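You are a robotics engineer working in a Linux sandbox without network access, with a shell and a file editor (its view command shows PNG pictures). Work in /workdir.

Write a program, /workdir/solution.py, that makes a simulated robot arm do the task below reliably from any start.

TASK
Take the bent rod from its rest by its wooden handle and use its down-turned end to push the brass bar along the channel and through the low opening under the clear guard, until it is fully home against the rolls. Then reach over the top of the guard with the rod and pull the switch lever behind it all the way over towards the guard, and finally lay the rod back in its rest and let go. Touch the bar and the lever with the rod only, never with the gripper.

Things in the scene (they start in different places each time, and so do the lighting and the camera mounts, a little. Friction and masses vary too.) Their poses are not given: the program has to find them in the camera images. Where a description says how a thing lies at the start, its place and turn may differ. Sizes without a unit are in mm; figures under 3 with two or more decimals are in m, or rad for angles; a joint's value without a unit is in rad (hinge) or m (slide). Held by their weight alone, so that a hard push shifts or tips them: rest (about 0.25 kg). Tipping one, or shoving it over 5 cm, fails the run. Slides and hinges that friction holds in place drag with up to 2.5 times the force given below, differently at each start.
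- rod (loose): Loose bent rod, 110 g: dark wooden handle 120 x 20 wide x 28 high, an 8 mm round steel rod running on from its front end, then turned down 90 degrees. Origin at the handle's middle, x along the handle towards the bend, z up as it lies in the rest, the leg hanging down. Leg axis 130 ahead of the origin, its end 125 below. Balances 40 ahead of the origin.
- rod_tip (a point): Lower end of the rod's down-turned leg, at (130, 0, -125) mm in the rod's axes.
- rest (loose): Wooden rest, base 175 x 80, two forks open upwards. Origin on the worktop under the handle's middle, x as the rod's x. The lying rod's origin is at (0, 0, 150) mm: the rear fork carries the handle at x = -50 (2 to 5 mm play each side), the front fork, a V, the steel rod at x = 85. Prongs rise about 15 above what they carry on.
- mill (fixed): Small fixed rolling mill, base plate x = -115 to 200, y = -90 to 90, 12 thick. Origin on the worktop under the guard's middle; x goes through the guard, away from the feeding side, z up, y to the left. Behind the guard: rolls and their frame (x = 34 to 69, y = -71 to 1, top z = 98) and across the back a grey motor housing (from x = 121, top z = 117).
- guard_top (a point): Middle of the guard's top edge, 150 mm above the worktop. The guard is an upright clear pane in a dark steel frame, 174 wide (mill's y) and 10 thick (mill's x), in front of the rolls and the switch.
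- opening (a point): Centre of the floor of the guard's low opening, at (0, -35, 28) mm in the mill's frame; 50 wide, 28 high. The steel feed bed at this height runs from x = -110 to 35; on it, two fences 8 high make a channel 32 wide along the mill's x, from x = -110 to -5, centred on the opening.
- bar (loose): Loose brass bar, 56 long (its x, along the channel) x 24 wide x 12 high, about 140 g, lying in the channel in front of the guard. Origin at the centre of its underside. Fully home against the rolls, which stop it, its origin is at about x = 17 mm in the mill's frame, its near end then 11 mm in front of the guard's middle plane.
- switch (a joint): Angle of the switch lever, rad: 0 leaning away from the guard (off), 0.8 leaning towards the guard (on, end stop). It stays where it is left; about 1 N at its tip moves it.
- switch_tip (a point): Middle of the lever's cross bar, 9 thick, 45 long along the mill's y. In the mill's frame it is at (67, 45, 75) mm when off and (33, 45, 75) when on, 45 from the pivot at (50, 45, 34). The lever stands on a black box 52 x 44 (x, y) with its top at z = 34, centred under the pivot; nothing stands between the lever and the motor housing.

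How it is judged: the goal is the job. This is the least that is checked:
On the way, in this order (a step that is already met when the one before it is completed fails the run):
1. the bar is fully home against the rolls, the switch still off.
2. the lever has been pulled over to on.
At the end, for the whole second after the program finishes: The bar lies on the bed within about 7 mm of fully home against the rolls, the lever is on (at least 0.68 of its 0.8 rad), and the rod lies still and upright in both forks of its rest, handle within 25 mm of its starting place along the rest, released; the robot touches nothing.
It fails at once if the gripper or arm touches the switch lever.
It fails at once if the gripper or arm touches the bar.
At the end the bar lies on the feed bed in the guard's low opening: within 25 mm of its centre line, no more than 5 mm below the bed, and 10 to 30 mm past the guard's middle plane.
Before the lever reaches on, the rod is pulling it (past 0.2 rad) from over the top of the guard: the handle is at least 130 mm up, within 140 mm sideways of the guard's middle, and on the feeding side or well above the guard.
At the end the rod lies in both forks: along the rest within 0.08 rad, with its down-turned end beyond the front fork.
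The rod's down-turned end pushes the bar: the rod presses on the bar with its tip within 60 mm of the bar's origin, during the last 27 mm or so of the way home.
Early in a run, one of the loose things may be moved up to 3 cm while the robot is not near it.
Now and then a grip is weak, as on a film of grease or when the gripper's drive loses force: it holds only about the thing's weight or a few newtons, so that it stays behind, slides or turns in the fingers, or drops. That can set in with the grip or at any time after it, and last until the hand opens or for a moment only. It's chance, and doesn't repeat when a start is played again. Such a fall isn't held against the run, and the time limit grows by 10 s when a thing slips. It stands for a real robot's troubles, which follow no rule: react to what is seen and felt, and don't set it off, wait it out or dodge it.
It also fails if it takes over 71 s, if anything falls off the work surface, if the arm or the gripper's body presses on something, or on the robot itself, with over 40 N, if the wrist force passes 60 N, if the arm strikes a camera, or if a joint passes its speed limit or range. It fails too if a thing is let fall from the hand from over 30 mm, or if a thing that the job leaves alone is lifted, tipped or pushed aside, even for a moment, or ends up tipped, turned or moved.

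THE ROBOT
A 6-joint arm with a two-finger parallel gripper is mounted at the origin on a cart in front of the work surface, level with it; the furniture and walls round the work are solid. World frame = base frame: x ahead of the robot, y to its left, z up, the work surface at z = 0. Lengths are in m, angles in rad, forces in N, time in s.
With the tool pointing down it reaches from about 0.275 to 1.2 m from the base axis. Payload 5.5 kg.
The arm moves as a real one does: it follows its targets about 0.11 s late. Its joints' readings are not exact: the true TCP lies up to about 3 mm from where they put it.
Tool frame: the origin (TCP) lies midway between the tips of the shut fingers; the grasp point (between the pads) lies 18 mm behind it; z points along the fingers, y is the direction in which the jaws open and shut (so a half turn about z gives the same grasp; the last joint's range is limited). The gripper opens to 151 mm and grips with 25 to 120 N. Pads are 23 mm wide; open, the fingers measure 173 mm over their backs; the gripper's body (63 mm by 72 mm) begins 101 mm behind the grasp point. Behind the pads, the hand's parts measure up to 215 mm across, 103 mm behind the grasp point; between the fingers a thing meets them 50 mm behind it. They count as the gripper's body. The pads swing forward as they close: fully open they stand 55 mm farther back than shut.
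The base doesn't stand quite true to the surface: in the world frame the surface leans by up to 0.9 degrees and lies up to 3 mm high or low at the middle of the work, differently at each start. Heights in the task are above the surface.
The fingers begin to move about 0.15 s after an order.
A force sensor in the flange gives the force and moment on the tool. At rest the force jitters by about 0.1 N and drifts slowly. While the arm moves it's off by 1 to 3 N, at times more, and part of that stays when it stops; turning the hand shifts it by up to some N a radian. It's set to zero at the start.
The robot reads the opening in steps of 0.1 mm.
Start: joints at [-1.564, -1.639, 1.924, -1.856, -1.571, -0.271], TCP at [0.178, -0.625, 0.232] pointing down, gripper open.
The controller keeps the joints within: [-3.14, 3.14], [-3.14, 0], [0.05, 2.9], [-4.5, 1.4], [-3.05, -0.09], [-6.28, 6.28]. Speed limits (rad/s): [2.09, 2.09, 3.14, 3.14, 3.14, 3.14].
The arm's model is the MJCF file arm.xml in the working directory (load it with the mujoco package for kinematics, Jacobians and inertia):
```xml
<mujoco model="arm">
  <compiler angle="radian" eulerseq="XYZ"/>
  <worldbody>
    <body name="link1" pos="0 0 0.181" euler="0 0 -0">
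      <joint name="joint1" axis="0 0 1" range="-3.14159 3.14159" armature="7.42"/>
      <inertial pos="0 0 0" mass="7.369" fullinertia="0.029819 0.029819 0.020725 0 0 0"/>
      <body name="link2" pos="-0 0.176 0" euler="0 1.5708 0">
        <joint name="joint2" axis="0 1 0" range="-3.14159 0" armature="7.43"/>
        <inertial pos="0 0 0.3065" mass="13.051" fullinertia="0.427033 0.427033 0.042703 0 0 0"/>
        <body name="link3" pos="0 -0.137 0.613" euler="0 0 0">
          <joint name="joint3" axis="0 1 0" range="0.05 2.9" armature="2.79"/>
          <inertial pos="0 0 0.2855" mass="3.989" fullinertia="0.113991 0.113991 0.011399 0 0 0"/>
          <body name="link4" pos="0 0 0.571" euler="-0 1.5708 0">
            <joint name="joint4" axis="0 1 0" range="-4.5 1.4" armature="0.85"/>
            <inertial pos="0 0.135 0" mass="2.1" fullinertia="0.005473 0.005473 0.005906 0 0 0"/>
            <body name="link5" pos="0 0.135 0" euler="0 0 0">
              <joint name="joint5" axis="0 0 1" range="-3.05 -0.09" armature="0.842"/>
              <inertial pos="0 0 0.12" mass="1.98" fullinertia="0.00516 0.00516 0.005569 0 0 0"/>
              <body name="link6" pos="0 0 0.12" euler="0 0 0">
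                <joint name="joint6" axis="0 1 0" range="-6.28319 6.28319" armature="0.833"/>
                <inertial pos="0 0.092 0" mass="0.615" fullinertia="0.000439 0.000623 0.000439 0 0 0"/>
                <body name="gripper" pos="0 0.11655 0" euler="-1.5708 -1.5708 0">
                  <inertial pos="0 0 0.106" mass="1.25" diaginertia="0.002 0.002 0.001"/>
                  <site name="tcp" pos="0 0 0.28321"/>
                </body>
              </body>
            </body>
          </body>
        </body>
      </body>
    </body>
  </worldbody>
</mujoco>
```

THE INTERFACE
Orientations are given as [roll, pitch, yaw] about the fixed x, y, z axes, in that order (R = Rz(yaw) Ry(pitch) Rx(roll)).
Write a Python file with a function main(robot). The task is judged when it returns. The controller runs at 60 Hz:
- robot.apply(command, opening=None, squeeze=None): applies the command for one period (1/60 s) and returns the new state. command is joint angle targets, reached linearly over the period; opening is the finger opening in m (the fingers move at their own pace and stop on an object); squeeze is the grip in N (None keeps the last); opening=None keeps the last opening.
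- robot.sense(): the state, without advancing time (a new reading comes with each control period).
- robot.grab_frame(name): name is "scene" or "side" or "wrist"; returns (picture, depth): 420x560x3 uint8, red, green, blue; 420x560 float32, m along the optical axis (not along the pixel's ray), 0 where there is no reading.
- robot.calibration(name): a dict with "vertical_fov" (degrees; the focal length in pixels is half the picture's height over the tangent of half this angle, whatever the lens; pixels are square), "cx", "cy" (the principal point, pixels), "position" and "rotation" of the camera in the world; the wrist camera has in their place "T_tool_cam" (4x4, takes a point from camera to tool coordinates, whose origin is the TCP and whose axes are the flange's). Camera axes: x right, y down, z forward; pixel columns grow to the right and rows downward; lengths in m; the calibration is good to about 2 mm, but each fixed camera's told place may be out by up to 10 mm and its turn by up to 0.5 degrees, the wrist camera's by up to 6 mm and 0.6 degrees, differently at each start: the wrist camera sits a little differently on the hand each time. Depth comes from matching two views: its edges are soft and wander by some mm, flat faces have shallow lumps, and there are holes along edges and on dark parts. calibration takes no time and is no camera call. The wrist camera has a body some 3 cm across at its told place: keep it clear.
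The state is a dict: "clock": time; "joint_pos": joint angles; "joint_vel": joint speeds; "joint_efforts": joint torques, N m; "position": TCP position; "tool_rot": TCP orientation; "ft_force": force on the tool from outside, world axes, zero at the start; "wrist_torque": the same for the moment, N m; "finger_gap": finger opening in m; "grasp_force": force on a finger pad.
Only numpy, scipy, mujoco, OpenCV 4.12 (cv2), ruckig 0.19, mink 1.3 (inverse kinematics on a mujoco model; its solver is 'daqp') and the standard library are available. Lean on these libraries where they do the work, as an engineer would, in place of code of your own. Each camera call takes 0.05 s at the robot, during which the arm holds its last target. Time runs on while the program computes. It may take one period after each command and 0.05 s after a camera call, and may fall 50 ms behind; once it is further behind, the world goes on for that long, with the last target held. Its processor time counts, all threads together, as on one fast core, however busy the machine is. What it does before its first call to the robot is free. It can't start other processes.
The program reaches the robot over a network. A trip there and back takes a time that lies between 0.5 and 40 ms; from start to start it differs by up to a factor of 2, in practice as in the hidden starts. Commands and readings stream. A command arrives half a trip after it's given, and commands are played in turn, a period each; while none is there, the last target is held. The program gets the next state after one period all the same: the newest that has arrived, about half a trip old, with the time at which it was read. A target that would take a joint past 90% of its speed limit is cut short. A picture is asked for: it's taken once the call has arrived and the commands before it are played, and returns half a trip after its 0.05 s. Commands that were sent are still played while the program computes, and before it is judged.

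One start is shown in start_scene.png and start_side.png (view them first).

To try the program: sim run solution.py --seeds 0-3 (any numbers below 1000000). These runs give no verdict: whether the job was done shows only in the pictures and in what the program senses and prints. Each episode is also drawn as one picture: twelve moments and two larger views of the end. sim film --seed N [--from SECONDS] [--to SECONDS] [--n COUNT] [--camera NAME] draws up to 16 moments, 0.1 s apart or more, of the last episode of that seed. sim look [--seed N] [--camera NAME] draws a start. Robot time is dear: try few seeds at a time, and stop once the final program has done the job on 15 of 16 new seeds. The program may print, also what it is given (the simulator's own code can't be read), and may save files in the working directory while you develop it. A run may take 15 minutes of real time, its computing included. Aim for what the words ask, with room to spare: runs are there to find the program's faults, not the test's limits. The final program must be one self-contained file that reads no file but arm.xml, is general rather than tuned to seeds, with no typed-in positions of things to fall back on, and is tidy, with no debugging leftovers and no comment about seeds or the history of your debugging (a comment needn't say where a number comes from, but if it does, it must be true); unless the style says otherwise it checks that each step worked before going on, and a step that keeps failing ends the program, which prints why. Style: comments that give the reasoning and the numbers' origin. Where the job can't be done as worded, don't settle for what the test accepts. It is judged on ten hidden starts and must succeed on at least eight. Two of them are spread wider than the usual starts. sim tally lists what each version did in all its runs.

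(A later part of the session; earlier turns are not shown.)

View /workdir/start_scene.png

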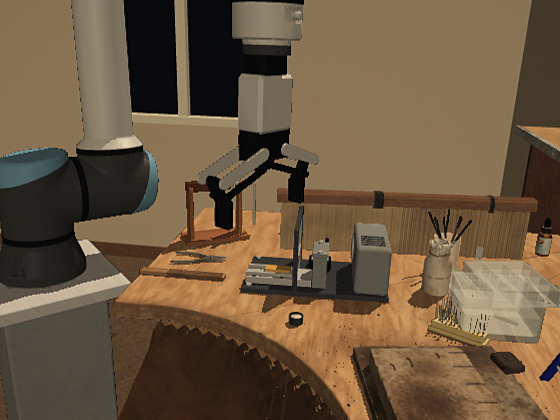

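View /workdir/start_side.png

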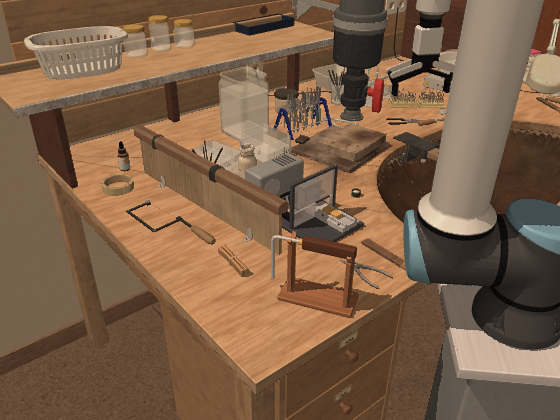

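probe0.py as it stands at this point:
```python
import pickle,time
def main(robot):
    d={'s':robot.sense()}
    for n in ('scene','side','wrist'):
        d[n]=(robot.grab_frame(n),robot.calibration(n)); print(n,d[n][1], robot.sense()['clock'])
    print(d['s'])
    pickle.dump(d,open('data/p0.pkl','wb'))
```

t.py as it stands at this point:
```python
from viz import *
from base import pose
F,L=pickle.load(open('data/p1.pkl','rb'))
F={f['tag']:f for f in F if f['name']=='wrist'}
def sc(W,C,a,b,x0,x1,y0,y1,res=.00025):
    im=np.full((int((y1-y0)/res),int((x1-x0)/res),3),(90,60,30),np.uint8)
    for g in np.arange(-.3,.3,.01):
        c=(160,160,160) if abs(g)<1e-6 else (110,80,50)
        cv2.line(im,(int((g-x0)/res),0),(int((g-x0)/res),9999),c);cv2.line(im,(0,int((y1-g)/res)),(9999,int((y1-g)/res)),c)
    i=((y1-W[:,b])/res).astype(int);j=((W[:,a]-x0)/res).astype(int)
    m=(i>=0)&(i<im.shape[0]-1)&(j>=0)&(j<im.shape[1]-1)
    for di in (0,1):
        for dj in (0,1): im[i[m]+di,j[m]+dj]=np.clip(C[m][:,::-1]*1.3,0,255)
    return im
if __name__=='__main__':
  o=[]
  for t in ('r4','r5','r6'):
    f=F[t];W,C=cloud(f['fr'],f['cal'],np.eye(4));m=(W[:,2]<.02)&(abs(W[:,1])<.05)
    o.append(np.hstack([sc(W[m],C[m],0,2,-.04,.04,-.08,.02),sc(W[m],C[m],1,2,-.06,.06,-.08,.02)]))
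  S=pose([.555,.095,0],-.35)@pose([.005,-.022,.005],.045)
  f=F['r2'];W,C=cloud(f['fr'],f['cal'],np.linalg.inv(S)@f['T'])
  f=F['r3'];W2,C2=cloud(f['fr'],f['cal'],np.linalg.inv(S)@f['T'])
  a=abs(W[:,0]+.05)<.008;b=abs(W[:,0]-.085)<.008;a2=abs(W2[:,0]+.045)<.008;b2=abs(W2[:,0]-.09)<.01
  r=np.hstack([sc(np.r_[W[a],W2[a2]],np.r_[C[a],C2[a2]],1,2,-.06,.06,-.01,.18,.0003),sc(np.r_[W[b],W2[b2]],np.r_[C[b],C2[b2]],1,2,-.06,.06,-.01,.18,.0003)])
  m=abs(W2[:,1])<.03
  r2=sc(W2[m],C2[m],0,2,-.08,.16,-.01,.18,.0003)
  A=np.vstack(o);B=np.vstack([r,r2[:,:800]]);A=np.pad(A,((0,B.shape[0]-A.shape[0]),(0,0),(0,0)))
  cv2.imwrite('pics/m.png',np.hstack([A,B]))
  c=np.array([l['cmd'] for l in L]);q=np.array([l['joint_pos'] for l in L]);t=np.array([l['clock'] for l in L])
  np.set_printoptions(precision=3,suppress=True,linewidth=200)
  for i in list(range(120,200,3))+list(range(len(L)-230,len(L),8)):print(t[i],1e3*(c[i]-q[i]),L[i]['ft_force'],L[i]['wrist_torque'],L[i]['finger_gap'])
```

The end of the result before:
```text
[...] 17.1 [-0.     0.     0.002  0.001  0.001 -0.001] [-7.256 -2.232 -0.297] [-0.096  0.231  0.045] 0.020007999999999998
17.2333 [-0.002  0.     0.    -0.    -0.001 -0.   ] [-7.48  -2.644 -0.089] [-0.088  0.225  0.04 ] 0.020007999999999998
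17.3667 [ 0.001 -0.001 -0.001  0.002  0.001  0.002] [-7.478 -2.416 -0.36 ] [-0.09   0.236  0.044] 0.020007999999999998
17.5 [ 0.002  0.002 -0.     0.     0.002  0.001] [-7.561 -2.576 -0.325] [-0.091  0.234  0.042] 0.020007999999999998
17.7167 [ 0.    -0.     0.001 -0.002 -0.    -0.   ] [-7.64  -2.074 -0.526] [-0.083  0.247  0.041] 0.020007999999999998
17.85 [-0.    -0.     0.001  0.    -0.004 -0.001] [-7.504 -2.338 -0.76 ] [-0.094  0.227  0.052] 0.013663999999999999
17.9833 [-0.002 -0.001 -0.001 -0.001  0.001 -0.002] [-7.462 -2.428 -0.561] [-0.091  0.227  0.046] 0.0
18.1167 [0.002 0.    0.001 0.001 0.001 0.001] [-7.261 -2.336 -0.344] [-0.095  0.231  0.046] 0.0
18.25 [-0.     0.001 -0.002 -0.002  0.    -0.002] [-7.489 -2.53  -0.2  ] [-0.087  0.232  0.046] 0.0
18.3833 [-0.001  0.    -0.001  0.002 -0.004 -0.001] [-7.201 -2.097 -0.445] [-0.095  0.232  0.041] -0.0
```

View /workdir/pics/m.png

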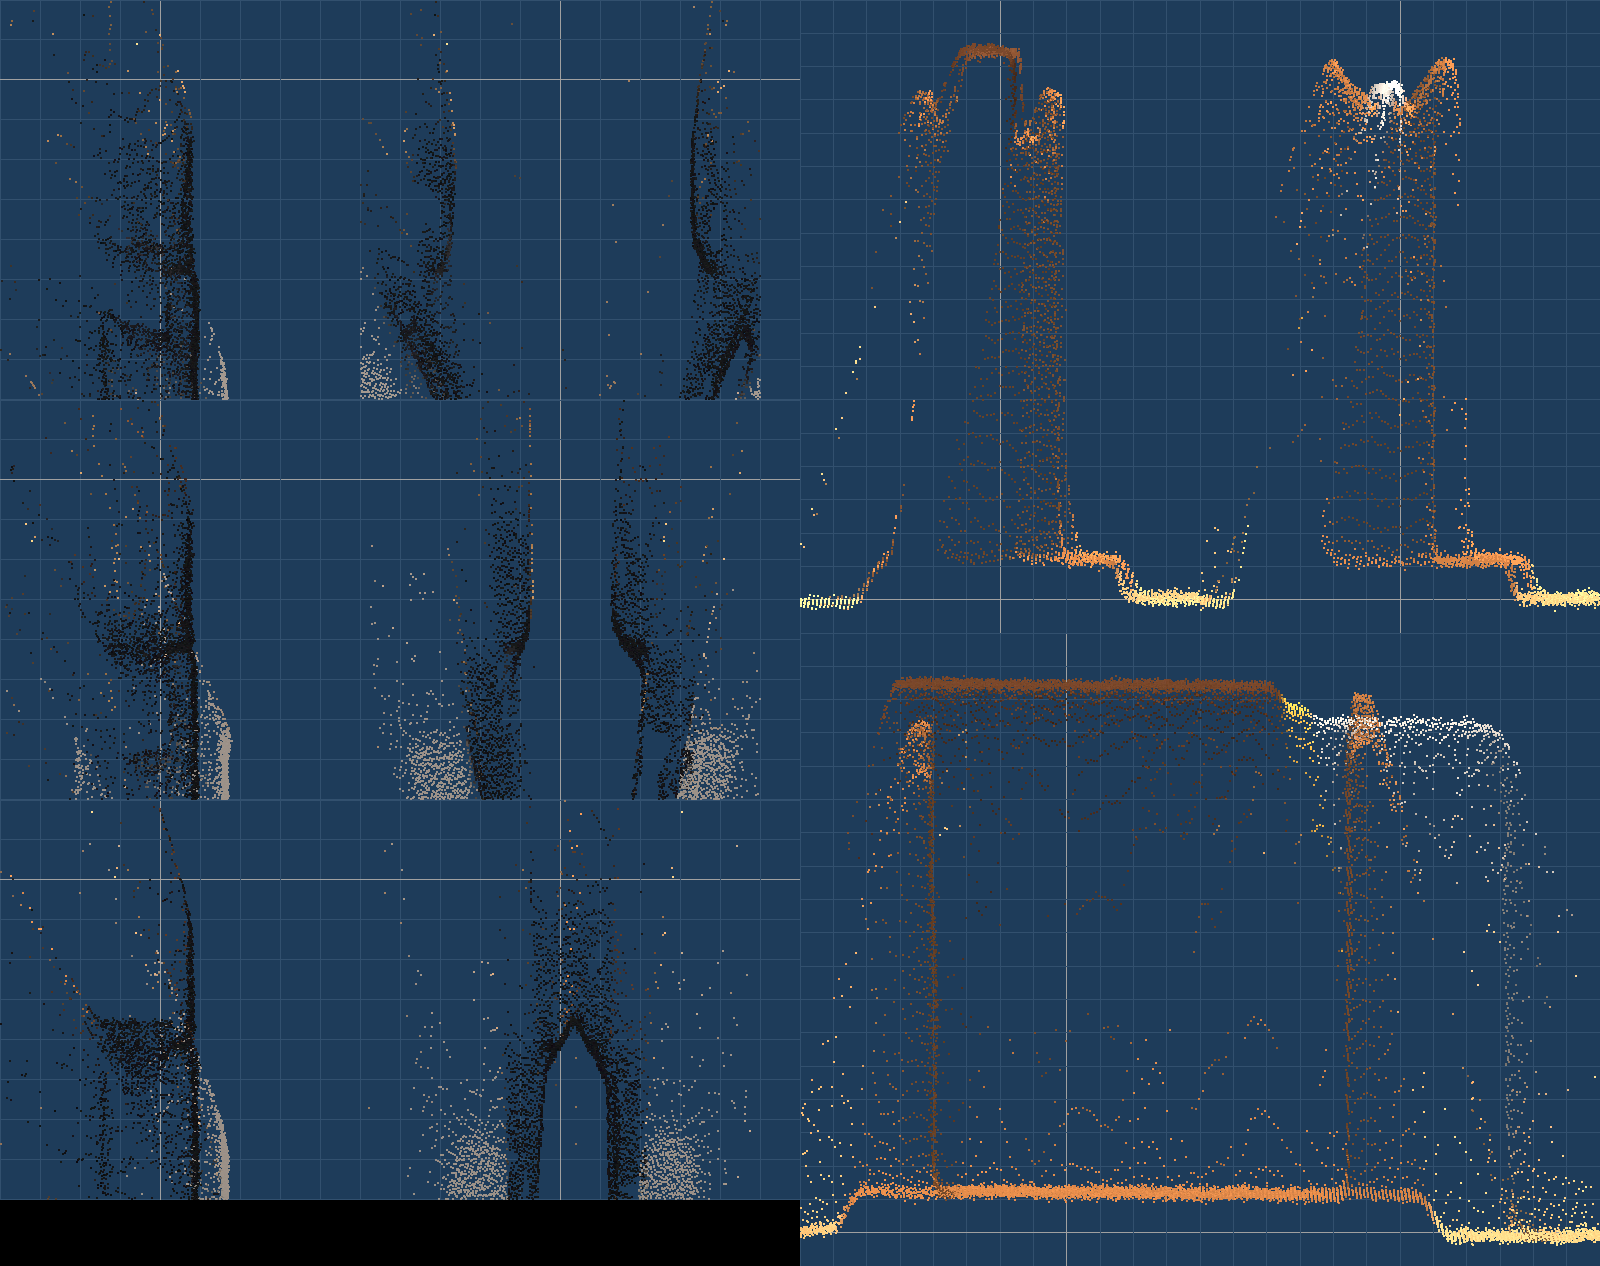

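```bash
cd /workdir; cat > part1.py <<'E'
"""Feed the brass bar into the mill and switch the mill on, with the bent rod as the tool.

The fixed cameras only say roughly where the mill and the rest stand. Whatever is touched is
measured by fitting its known shape to the wrist camera's depth. The rod in the hand is measured
with that same camera, so the camera's mounting error drops out of the rod-to-mill relation.
"""
import cv2
import mink
import mujoco
import numpy as np
import ruckig
from scipy import ndimage
from scipy.optimize import least_squares
from scipy.spatial.transform import Rotation

MM = 1e-3
PERIOD = 1 / 60


class StepFailed(Exception):
    """The job cannot go on; the message says why."""


class Slipped(Exception):
    """The rod has moved in the fingers but is still held."""


class Dropped(Exception):
    """The rod is no longer in the fingers."""


# ---------------------------------------------------------------- poses (4x4) and shapes

def pose(x=0.0, y=0.0, z=0.0, roll=0.0, pitch=0.0, yaw=0.0):
    T = np.eye(4)
    T[:3, :3] = Rotation.from_euler("xyz", [roll, pitch, yaw]).as_matrix()
    T[:3, 3] = x, y, z
    return T


inv = np.linalg.inv


def transform(T, points):
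    return np.asarray(points) @ T[:3, :3].T + T[:3, 3]


def heading(T):
    return np.arctan2(T[1, 0], T[0, 0])


def difference(A, B):
    """Distance and angle between two poses."""
    D = inv(A) @ B
    return np.linalg.norm(D[:3, 3]), Rotation.from_matrix(D[:3, :3]).magnitude()


class Shape:
    """A union of boxes (x0, x1, y0, y1, z0, z1) and round bars (end, end, radius), given in mm."""

    def __init__(self, boxes=(), bars=()):
        self.boxes, self.bars = list(boxes), list(bars)

    def __add__(self, other):
        return Shape(self.boxes + other.boxes, self.bars + other.bars)

    def raised(self, dz):
        return Shape([(*b[:4], b[4] + dz, b[5] + dz) for b in self.boxes],
                     [(np.add(a, (0, 0, dz)), np.add(b, (0, 0, dz)), r) for a, b, r in self.bars])

    def distance(self, points):
        """Signed distance, in m, of points given in the shape's frame."""
        p = np.ascontiguousarray(points.T) / MM
        best = np.full(len(points), np.inf)
        for box in self.boxes:
            low, high = np.reshape(box, (3, 2)).T[:, :, None]
            out = np.maximum(low - p, p - high)
            outside = np.sqrt((np.maximum(out, 0) ** 2).sum(0))
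            best = np.minimum(best, outside + np.minimum(out.max(0), 0))
        for a, b, radius in self.bars:
            along, rel = np.subtract(b, a), p - np.reshape(a, (3, 1))
            share = np.clip(along @ rel / (along @ along), 0, 1)
            best = np.minimum(best, np.sqrt(((rel - np.outer(along, share)) ** 2).sum(0)) - radius)
        return best * MM


# Sizes are from the task's description. Those it leaves out (the ferrule, the rest's posts and
# prongs, the widths of bed, fences and housing) were read off wrist-camera depth images.
ROD = Shape(boxes=[(-60, 60, -10, 10, -14, 14)],
            bars=[((60, 0, 0), (63, 0, 0), 7), ((60, 0, 0), (124, 0, 0), 4),
                  ((124, 0, 0), (130, 0, -6), 4), ((130, 0, -6), (130, 0, -121), 4)])
REST = Shape(boxes=[(-70, 105, -40, 40, 0, 12), (-55, -45, -22, 22, 12, 136),
                    (-55, -45, -23, -15, 136, 151), (-55, -45, 15, 23, 136, 151),
                    (80, 90, -13, 13, 12, 142)],
             bars=[((85, 0, 139), (85, 18, 157), 4), ((85, 0, 139), (85, -18, 157), 4)])
MILL = Shape(boxes=[(-115, 200, -90, 90, 0, 12),                                # base plate
                    (-110, 35, -63, -7, 12, 28),                                # feed bed
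                    (-110, -5, -61, -51, 28, 36), (-110, -5, -19, -9, 28, 36),  # fences
                    (-5, 5, -87, 87, 12, 150),                                  # guard
                    (34, 69, -71, 1, 12, 98),                                   # rolls
                    (24, 76, 23, 67, 12, 34),                                   # switch box
                    (121, 195, -85, 85, 12, 117)])                              # motor housing
WORKTOP = Shape(boxes=[(-500, 500, -500, 500, -100, 0)])
SEAT = pose(z=150 * MM)                 # the lying rod in the rest's frame
LOADED_REST = REST + ROD.raised(150)
TIP = pose(130 * MM, 0, -125 * MM)      # the leg's end in the rod's frame


# ---------------------------------------------------------------- seeing

class View:
    """One picture with its depth, and the camera's pose in the world."""

    def __init__(self, frame, calibration, camera):
        self.rgb, self.depth = frame
        self.camera = camera
        rows, columns = self.depth.shape
        self.focal = rows / 2 / np.tan(np.radians(calibration["vertical_fov"]) / 2)
        self.centre = np.array([calibration["cx"], calibration["cy"]])
        v, u = np.mgrid[:rows, :columns].astype(np.float32)
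        self.rays = np.dstack([(u - self.centre[0]) / self.focal, (v - self.centre[1]) / self.focal,
                               np.ones_like(u)])
        # Depth is smeared across outlines. Pixels on a slope steeper than about 75 degrees
        # (8 pixel widths of depth over 2 pixels) are such smear, or lie next to a hole.
        spread = cv2.morphologyEx(self.depth, cv2.MORPH_GRADIENT, np.ones((3, 3), np.uint8))
        self.solid = (self.depth > 0) & (spread < 8 * self.depth / self.focal)

    def points(self, frame=np.eye(4), mask=None):
        """The trustworthy depth readings (or those in the mask) as points in the given frame."""
        mask = self.solid if mask is None else mask
        return transform(inv(frame) @ self.camera, self.rays[mask] * self.depth[mask, None])

    def sample(self, image, points):
        """The image's values where world points appear (0 outside it), and the points' depths."""
        p = transform(inv(self.camera), points)
        u, v = np.rint(p[:, :2] / np.maximum(p[:, 2:], MM) * self.focal + self.centre).astype(int).T
        inside = (u >= 0) & (u < image.shape[1]) & (v >= 0) & (v < image.shape[0])
        values = np.zeros((len(p), *image.shape[2:]), image.dtype)
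        values[inside] = image[v[inside], u[inside]]
        return values, p[:, 2]

    def level(self):
        """Move the camera so that the worktop it sees becomes z = 0."""
        p = self.points()[::7]
        p = p[(np.abs(p[:, 2]) < 0.04) & (np.hypot(p[:, 0], p[:, 1]) < 1.2)]
        plane = least_squares(lambda k: p[:, :2] @ k[:2] + k[2] - p[:, 2], np.zeros(3),
                              loss="cauchy", f_scale=3 * MM).x
        self.camera = pose(z=-plane[2], roll=-plane[1], pitch=plane[0]) @ self.camera


def thin(points, count):
    return points[::max(1, len(points) // count)]


def fit(shape, points, guess, free, gates=(20, 8, 4)):
    """Refine a shape's pose on points. `free` names the pose's arguments that may change.

    Each round takes the points within a narrower gate (mm) of the surface, so that a rough guess
    is drawn in and neighbouring things then stop counting.
    """
    names = free.split()
    for gate in gates:
        local = transform(inv(guess), points)
        local = thin(local[np.abs(shape.distance(local)) < gate * MM], 1200)
        if len(local) < 30:
            break

        def step(k):  # mm and hundredths of a rad move a 100 mm shape about alike
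            return pose(**{n: v * (MM if len(n) == 1 else 0.01) for n, v in zip(names, k)})

        def misfit(k):  # the weak pull towards the guess holds what the points leave open
            return np.r_[shape.distance(transform(inv(step(k)), local)) / MM, 0.1 * k]

        guess = guess @ step(least_squares(misfit, np.zeros(len(names)), loss="soft_l1",
                                           f_scale=gate / 4, max_nfev=8, ftol=1e-3).x)
    return guess


def agreement(view, T, probes, tolerance=4 * MM):
    """The share of a thing's surface points (mm) at which the view shows the expected depth."""
    seen, expected = view.sample(view.depth, transform(T, np.multiply(probes, MM)))
    read = seen > 0
    return np.sum(np.abs(seen - expected)[read] < tolerance) / max(read.sum(), len(seen) / 2)


class Survey:
    """What the two fixed cameras show of the whole bench within the arm's reach."""
    CELL = 8 * MM
    XS, YS = np.arange(0.1, 1.1, CELL), np.arange(-0.9, 0.9, CELL)
    LEVELS = np.array([45, 80, 110, 145]) * MM  # slices through the mill's and the rest's tall parts

    def __init__(self, views):
        grid = np.stack(np.meshgrid(self.XS, self.YS, self.LEVELS, indexing="ij"), -1)
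        self.evidence = []
        self.heights = np.zeros(grid.shape[:2])
        for view in views:
            view.level()
            # Per cell: +1 a surface is there, -1 the camera sees through it, 0 hidden.
            seen, expected = view.sample(view.depth, grid.reshape(-1, 3))
            gap = seen - expected
            votes = (np.abs(gap) < 15 * MM) * 1.0 - (gap > 25 * MM)
            self.evidence.append(votes.reshape(grid.shape).astype(np.float32))
            # The robot's own shoulder (within 0.3 m) and hand (above 0.22 m) are no obstacles.
            p = view.points()
            p = p[(p[:, 2] > 0) & (p[:, 2] < 0.22) & (np.hypot(p[:, 0], p[:, 1]) > 0.3)]
            np.maximum.at(self.heights, self.cells(p), p[:, 2])

    def cells(self, points):
        index = np.rint((points[:, :2] - (self.XS[0], self.YS[0])) / self.CELL).astype(int)
        return tuple(np.clip(index, 0, np.subtract(self.heights.shape, 1)).T)

    def highest(self, points, radius):
        """The top of whatever stands within the radius of each point."""
        size = 2 * round(radius / self.CELL) + 1
        disc = cv2.getStructuringElement(cv2.MORPH_ELLIPSE, (size, size))
        return cv2.dilate(self.heights, disc)[self.cells(points)]

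    @classmethod
    def templates(cls, shape, reach):
        """The shape's slices at every 10 degrees: positive within it, negative in the air round it."""
        side = np.arange(-round(reach / cls.CELL), round(reach / cls.CELL) + 1) * cls.CELL
        grid = np.stack(np.meshgrid(side, side, cls.LEVELS, indexing="ij"), -1)
        result = []
        for yaw in np.radians(np.arange(-180, 180, 10)):
            d = shape.distance(transform(pose(yaw=-yaw), grid.reshape(-1, 3))).reshape(grid.shape[:3])
            body, air = np.abs(d) < 6 * MM, (d > 15 * MM) & (d < 40 * MM)
            result.append((yaw, (body / body.sum() - air / air.sum()).astype(np.float32)))
        return result

    def search(self, templates, count=3):
        """The best-matching poses, best first, none a near copy of another."""
        matches = []
        for yaw, template in templates:
            r = len(template) // 2
            # The cameras disagree by a cell or so, hence each one's score is spread by a cell.
            score = sum(cv2.dilate(s, None) + 0.2 * s for s in (
                cv2.matchTemplate(cv2.copyMakeBorder(e, r, r, r, r, cv2.BORDER_CONSTANT), template,
                                  cv2.TM_CCORR) for e in self.evidence))
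            i, j = np.unravel_index(score.argmax(), score.shape)
            matches.append((score[i, j], pose(self.XS[i], self.YS[j], yaw=yaw)))
        found = []
        for _, T in sorted(matches, key=lambda m: -m[0]):
            if all(d > 0.06 or a > 0.6 for d, a in (difference(T, other) for other in found)):
                found.append(T)
                print('   match', round(_, 2), T[:2, 3].round(3), round(heading(T), 2)) if len(found) < 4 else 0  # DEV
        return found[:count]
E
cat > dev.py <<'E'
import pickle,time
def overlay(view,items,scale=2):
    im=cv2.resize(view.rgb[...,::-1],None,fx=scale,fy=scale,interpolation=cv2.INTER_CUBIC)
    def px(T,p):
        q=transform(inv(view.camera)@T,np.array(p,float)*MM);return (((q[:,:2]/q[:,2:]*view.focal+view.centre)+.5)*scale-.5).round().astype(int)
    for sh,T,c in items:
        for b in sh.boxes:
            q=px(T,[(b[0],b[2],b[5]),(b[1],b[2],b[5]),(b[1],b[3],b[5]),(b[0],b[3],b[5])]);cv2.polylines(im,[q],True,c)
        for a,b,r in sh.bars:
            q=px(T,[a,b]);cv2.polylines(im,[q],False,c)
    return im
def show(T): return np.r_[T[:3,3]*1e3,np.degrees(Rotation.from_matrix(T[:3,:3]).as_euler('xyz'))].round(1)
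np.set_printoptions(precision=3,suppress=True,linewidth=200)
E
cat > t.py <<'E'
exec(open('part1.py').read());exec(open('dev.py').read())
d=pickle.load(open('data/p0.pkl','rb'))
tm=Survey.templates(MILL,.24);tr=Survey.templates(LOADED_REST,.18)
t=time.process_time()
vs=[View(*d[n],pose(*d[n][1]['position'],*d[n][1]['rotation'])) for n in ('scene','side')]
s=Survey(vs);print(time.process_time()-t)
M=s.search(tm)[0];S=s.search(tr)[0];print(time.process_time()-t)
F,L=pickle.load(open('data/p1.pkl','rb'))
V={f['tag']:View(f['fr'],f['cal'],f['T']@f['cal']['T_tool_cam']) for f in F if f['name']=='wrist'}
o=[]
for k in ('m1','m2','m3','m4'):
    t=time.process_time();p=V[k].points();p=thin(p[np.linalg.norm(p-M[:3,3],axis=1)<.23],8000)
    T=fit(MILL+WORKTOP,p,M,'x y z roll pitch yaw');print(k,show(T),time.process_time()-t)
    if k in('m2','m3'):o.append(overlay(V[k],[(MILL,T,(0,255,0))])[:560,200:1100])
for k in ('r1','r2','r3','r4'):
    t=time.process_time();p=V[k].points();p=p[np.linalg.norm(p-S[:3,3],axis=1)<.23]
    T=fit(LOADED_REST,p[p[:,2]>.1],S,'x y z yaw')
    onrod=ROD.distance(transform(inv(T@SEAT),p))<REST.distance(transform(inv(T),p))
    R=fit(ROD,p[onrod],T@SEAT,'x y z pitch yaw',(6,4));T2=fit(REST,p[~onrod],T,'x y z yaw',(6,4))
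    print(k,show(T),show(R),show(T2),time.process_time()-t)
    if k in('r3','r4'):o.append(overlay(V[k],[(ROD,R,(0,255,0)),(REST,T2,(255,255,0))])[40:600,200:1100])
cv2.imwrite('pics/m.png',np.vstack([np.hstack(o[:2]),np.hstack(o[2:])]))
cv2.imwrite('pics/m2.png',cv2.resize(cv2.applyColorMap((s.heights*1100).astype(np.uint8),cv2.COLORMAP_TURBO),None,fx=4,fy=4,interpolation=0))
E
python t.py
```

View /workdir/pics/m.png

View /workdir/pics/m2.png

```text
Traceback (most recent call last):
  File "/workdir/t.py", line 6, in <module>
    s=Survey(vs);print(time.process_time()-t)
  File "<string>", line 202, in __init__
ValueError: cannot reshape array of size 112500 into shape (125,225,4,3)
```

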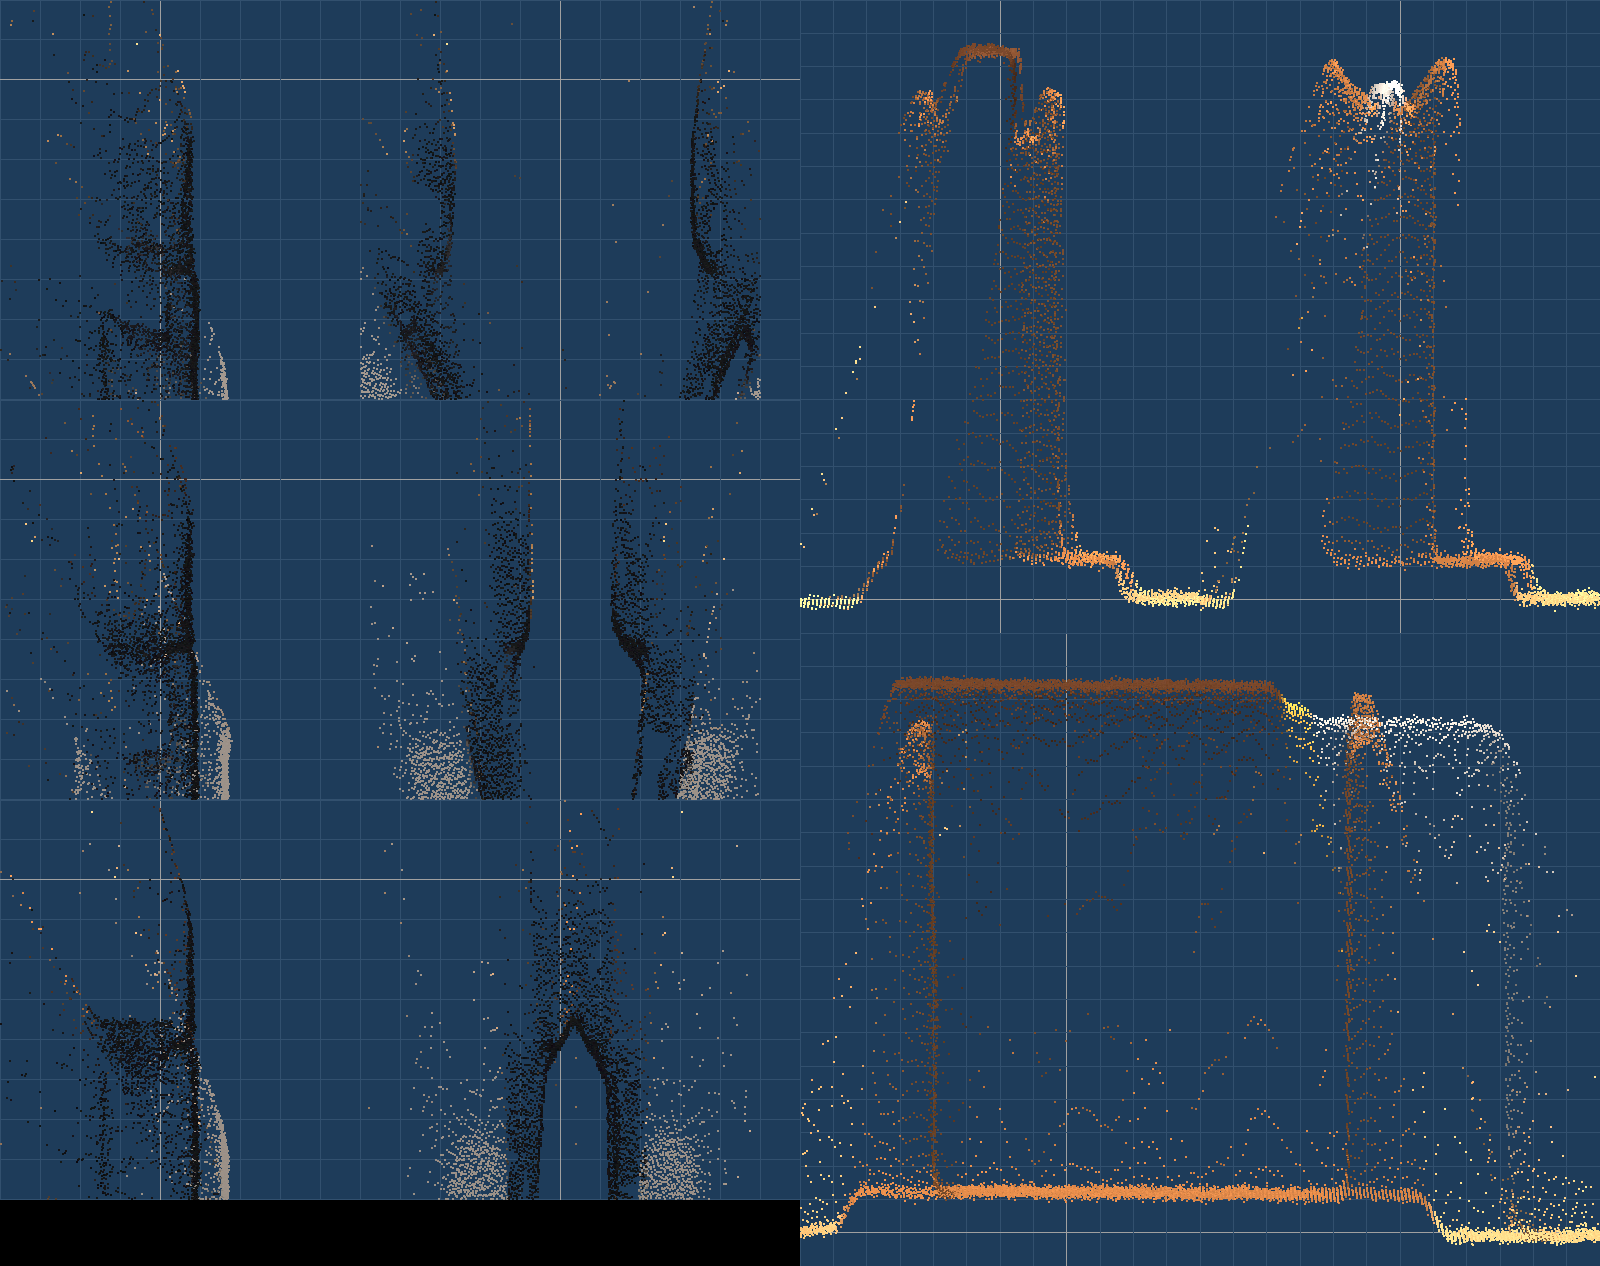

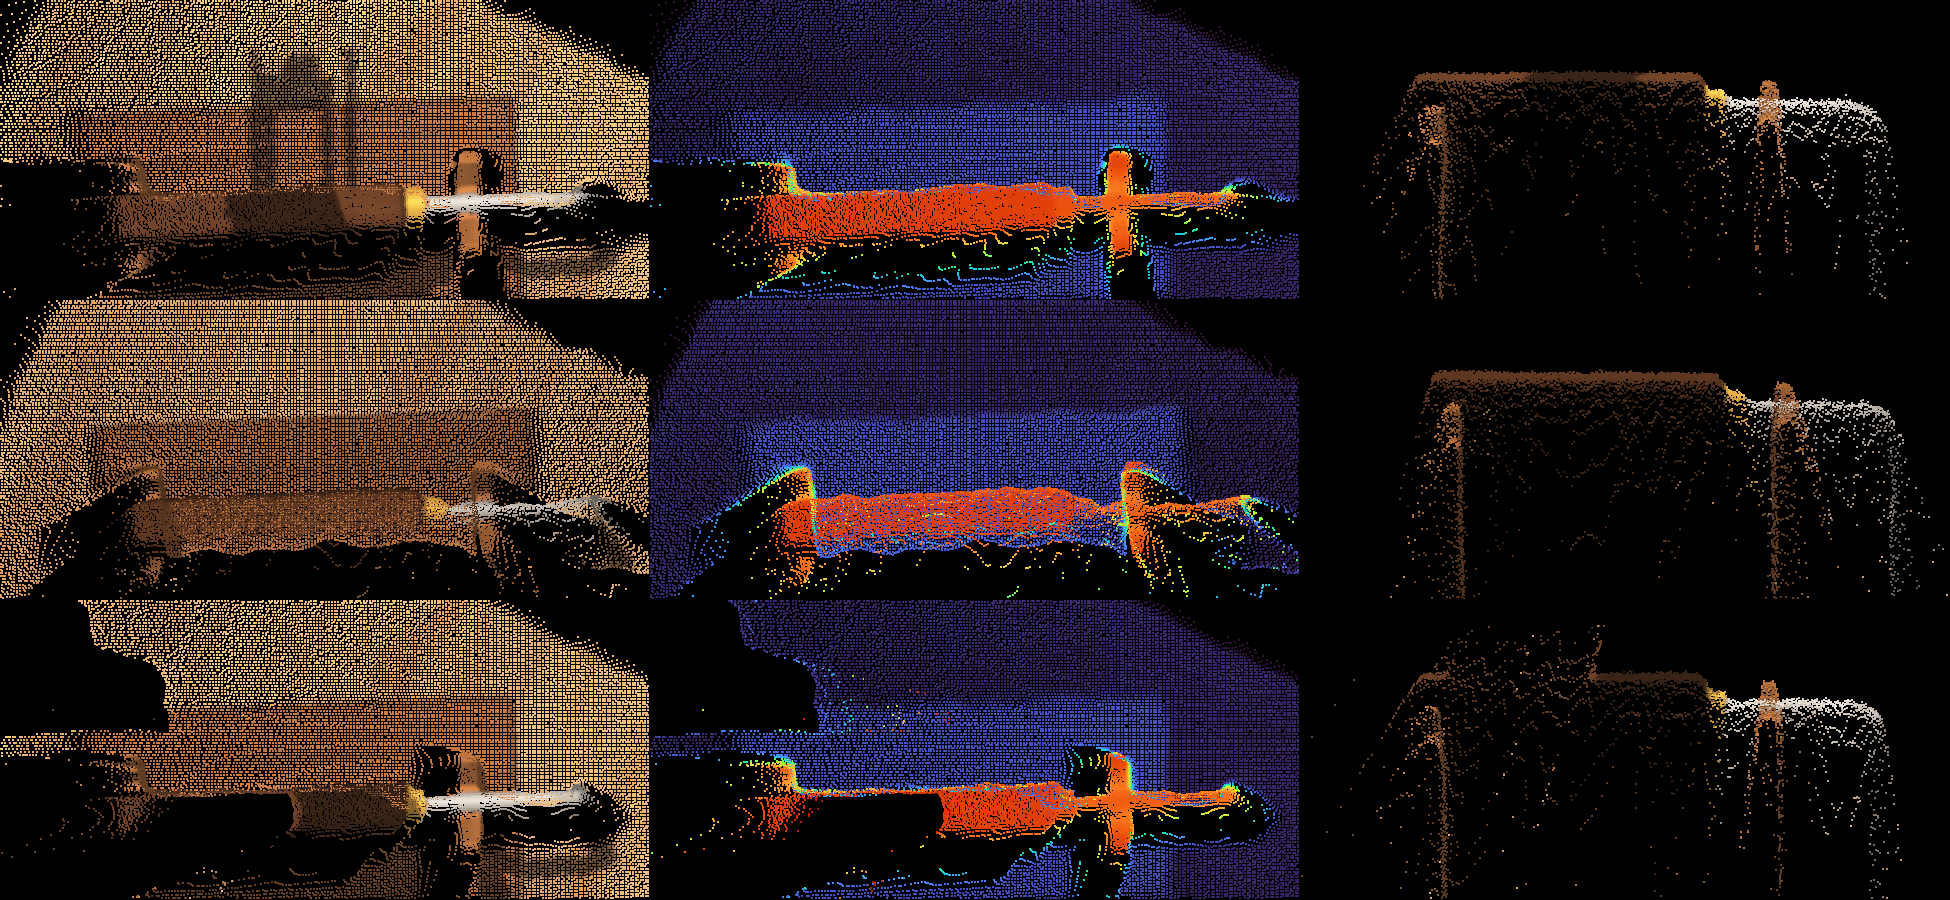

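```bash
cd /workdir; sed -i 's/votes.reshape(grid.shape)/votes.reshape(grid.shape[:3])/' part1.py; export OMP_NUM_THREADS=1 OPENBLAS_NUM_THREADS=1; python t.py
```

```text
0.08359799100000004
   match 1.98 [ 0.436 -0.412] -0.7
   match 1.24 [ 0.66  -0.276] -2.27
   match 1.21 [ 0.588 -0.524] 2.44
   match 1.57 [ 0.652 -0.268] 2.44
   match 1.54 [ 0.916 -0.492] -0.7
   match 1.41 [ 0.596 -0.236] -0.52
1.03981595
m1 [ 448.2 -404.4    1.3    0.5    0.4  -46.6] 0.05776274199999998
m2 [ 445.2 -400.7    1.4    0.5    0.4  -47.9] 0.05714006999999999
m3 [ 452.6 -412.8    1.6   -0.1    0.6  -46.8] 0.05063177699999999
m4 [ 449.4 -404.3    1.4    0.5    0.3  -45.8] 0.047635971000000055
r1 [ 659.2 -237.6    5.7    0.     0.   148.9] [ 654.  -239.3  163.5   -0.     3.8  147.3] [ 662.6 -223.7    2.1    0.     0.   158.1] 0.08869724099999998
r2 [ 652. -268.    0.    0.    0.  140.] [ 632.2 -263.9  160.    -0.2    9.   135.9] [ 667.8 -234.8    2.3    0.     0.   156.6] 0.056709639000000145
r3 [ 652. -268.    0.    0.    0.  140.] [ 652. -268.  150.    0.    0.  140.] [ 663.2 -253.7    4.1    0.     0.   146.8] 0.032600022000000006
r4 [ 652. -268.    0.    0.    0.  140.] [ 651.8 -254.3  149.2    0.1    4.9  145.3] [ 668.2 -234.7    2.3    0.     0.   156.7] 0.05871415300000016
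```

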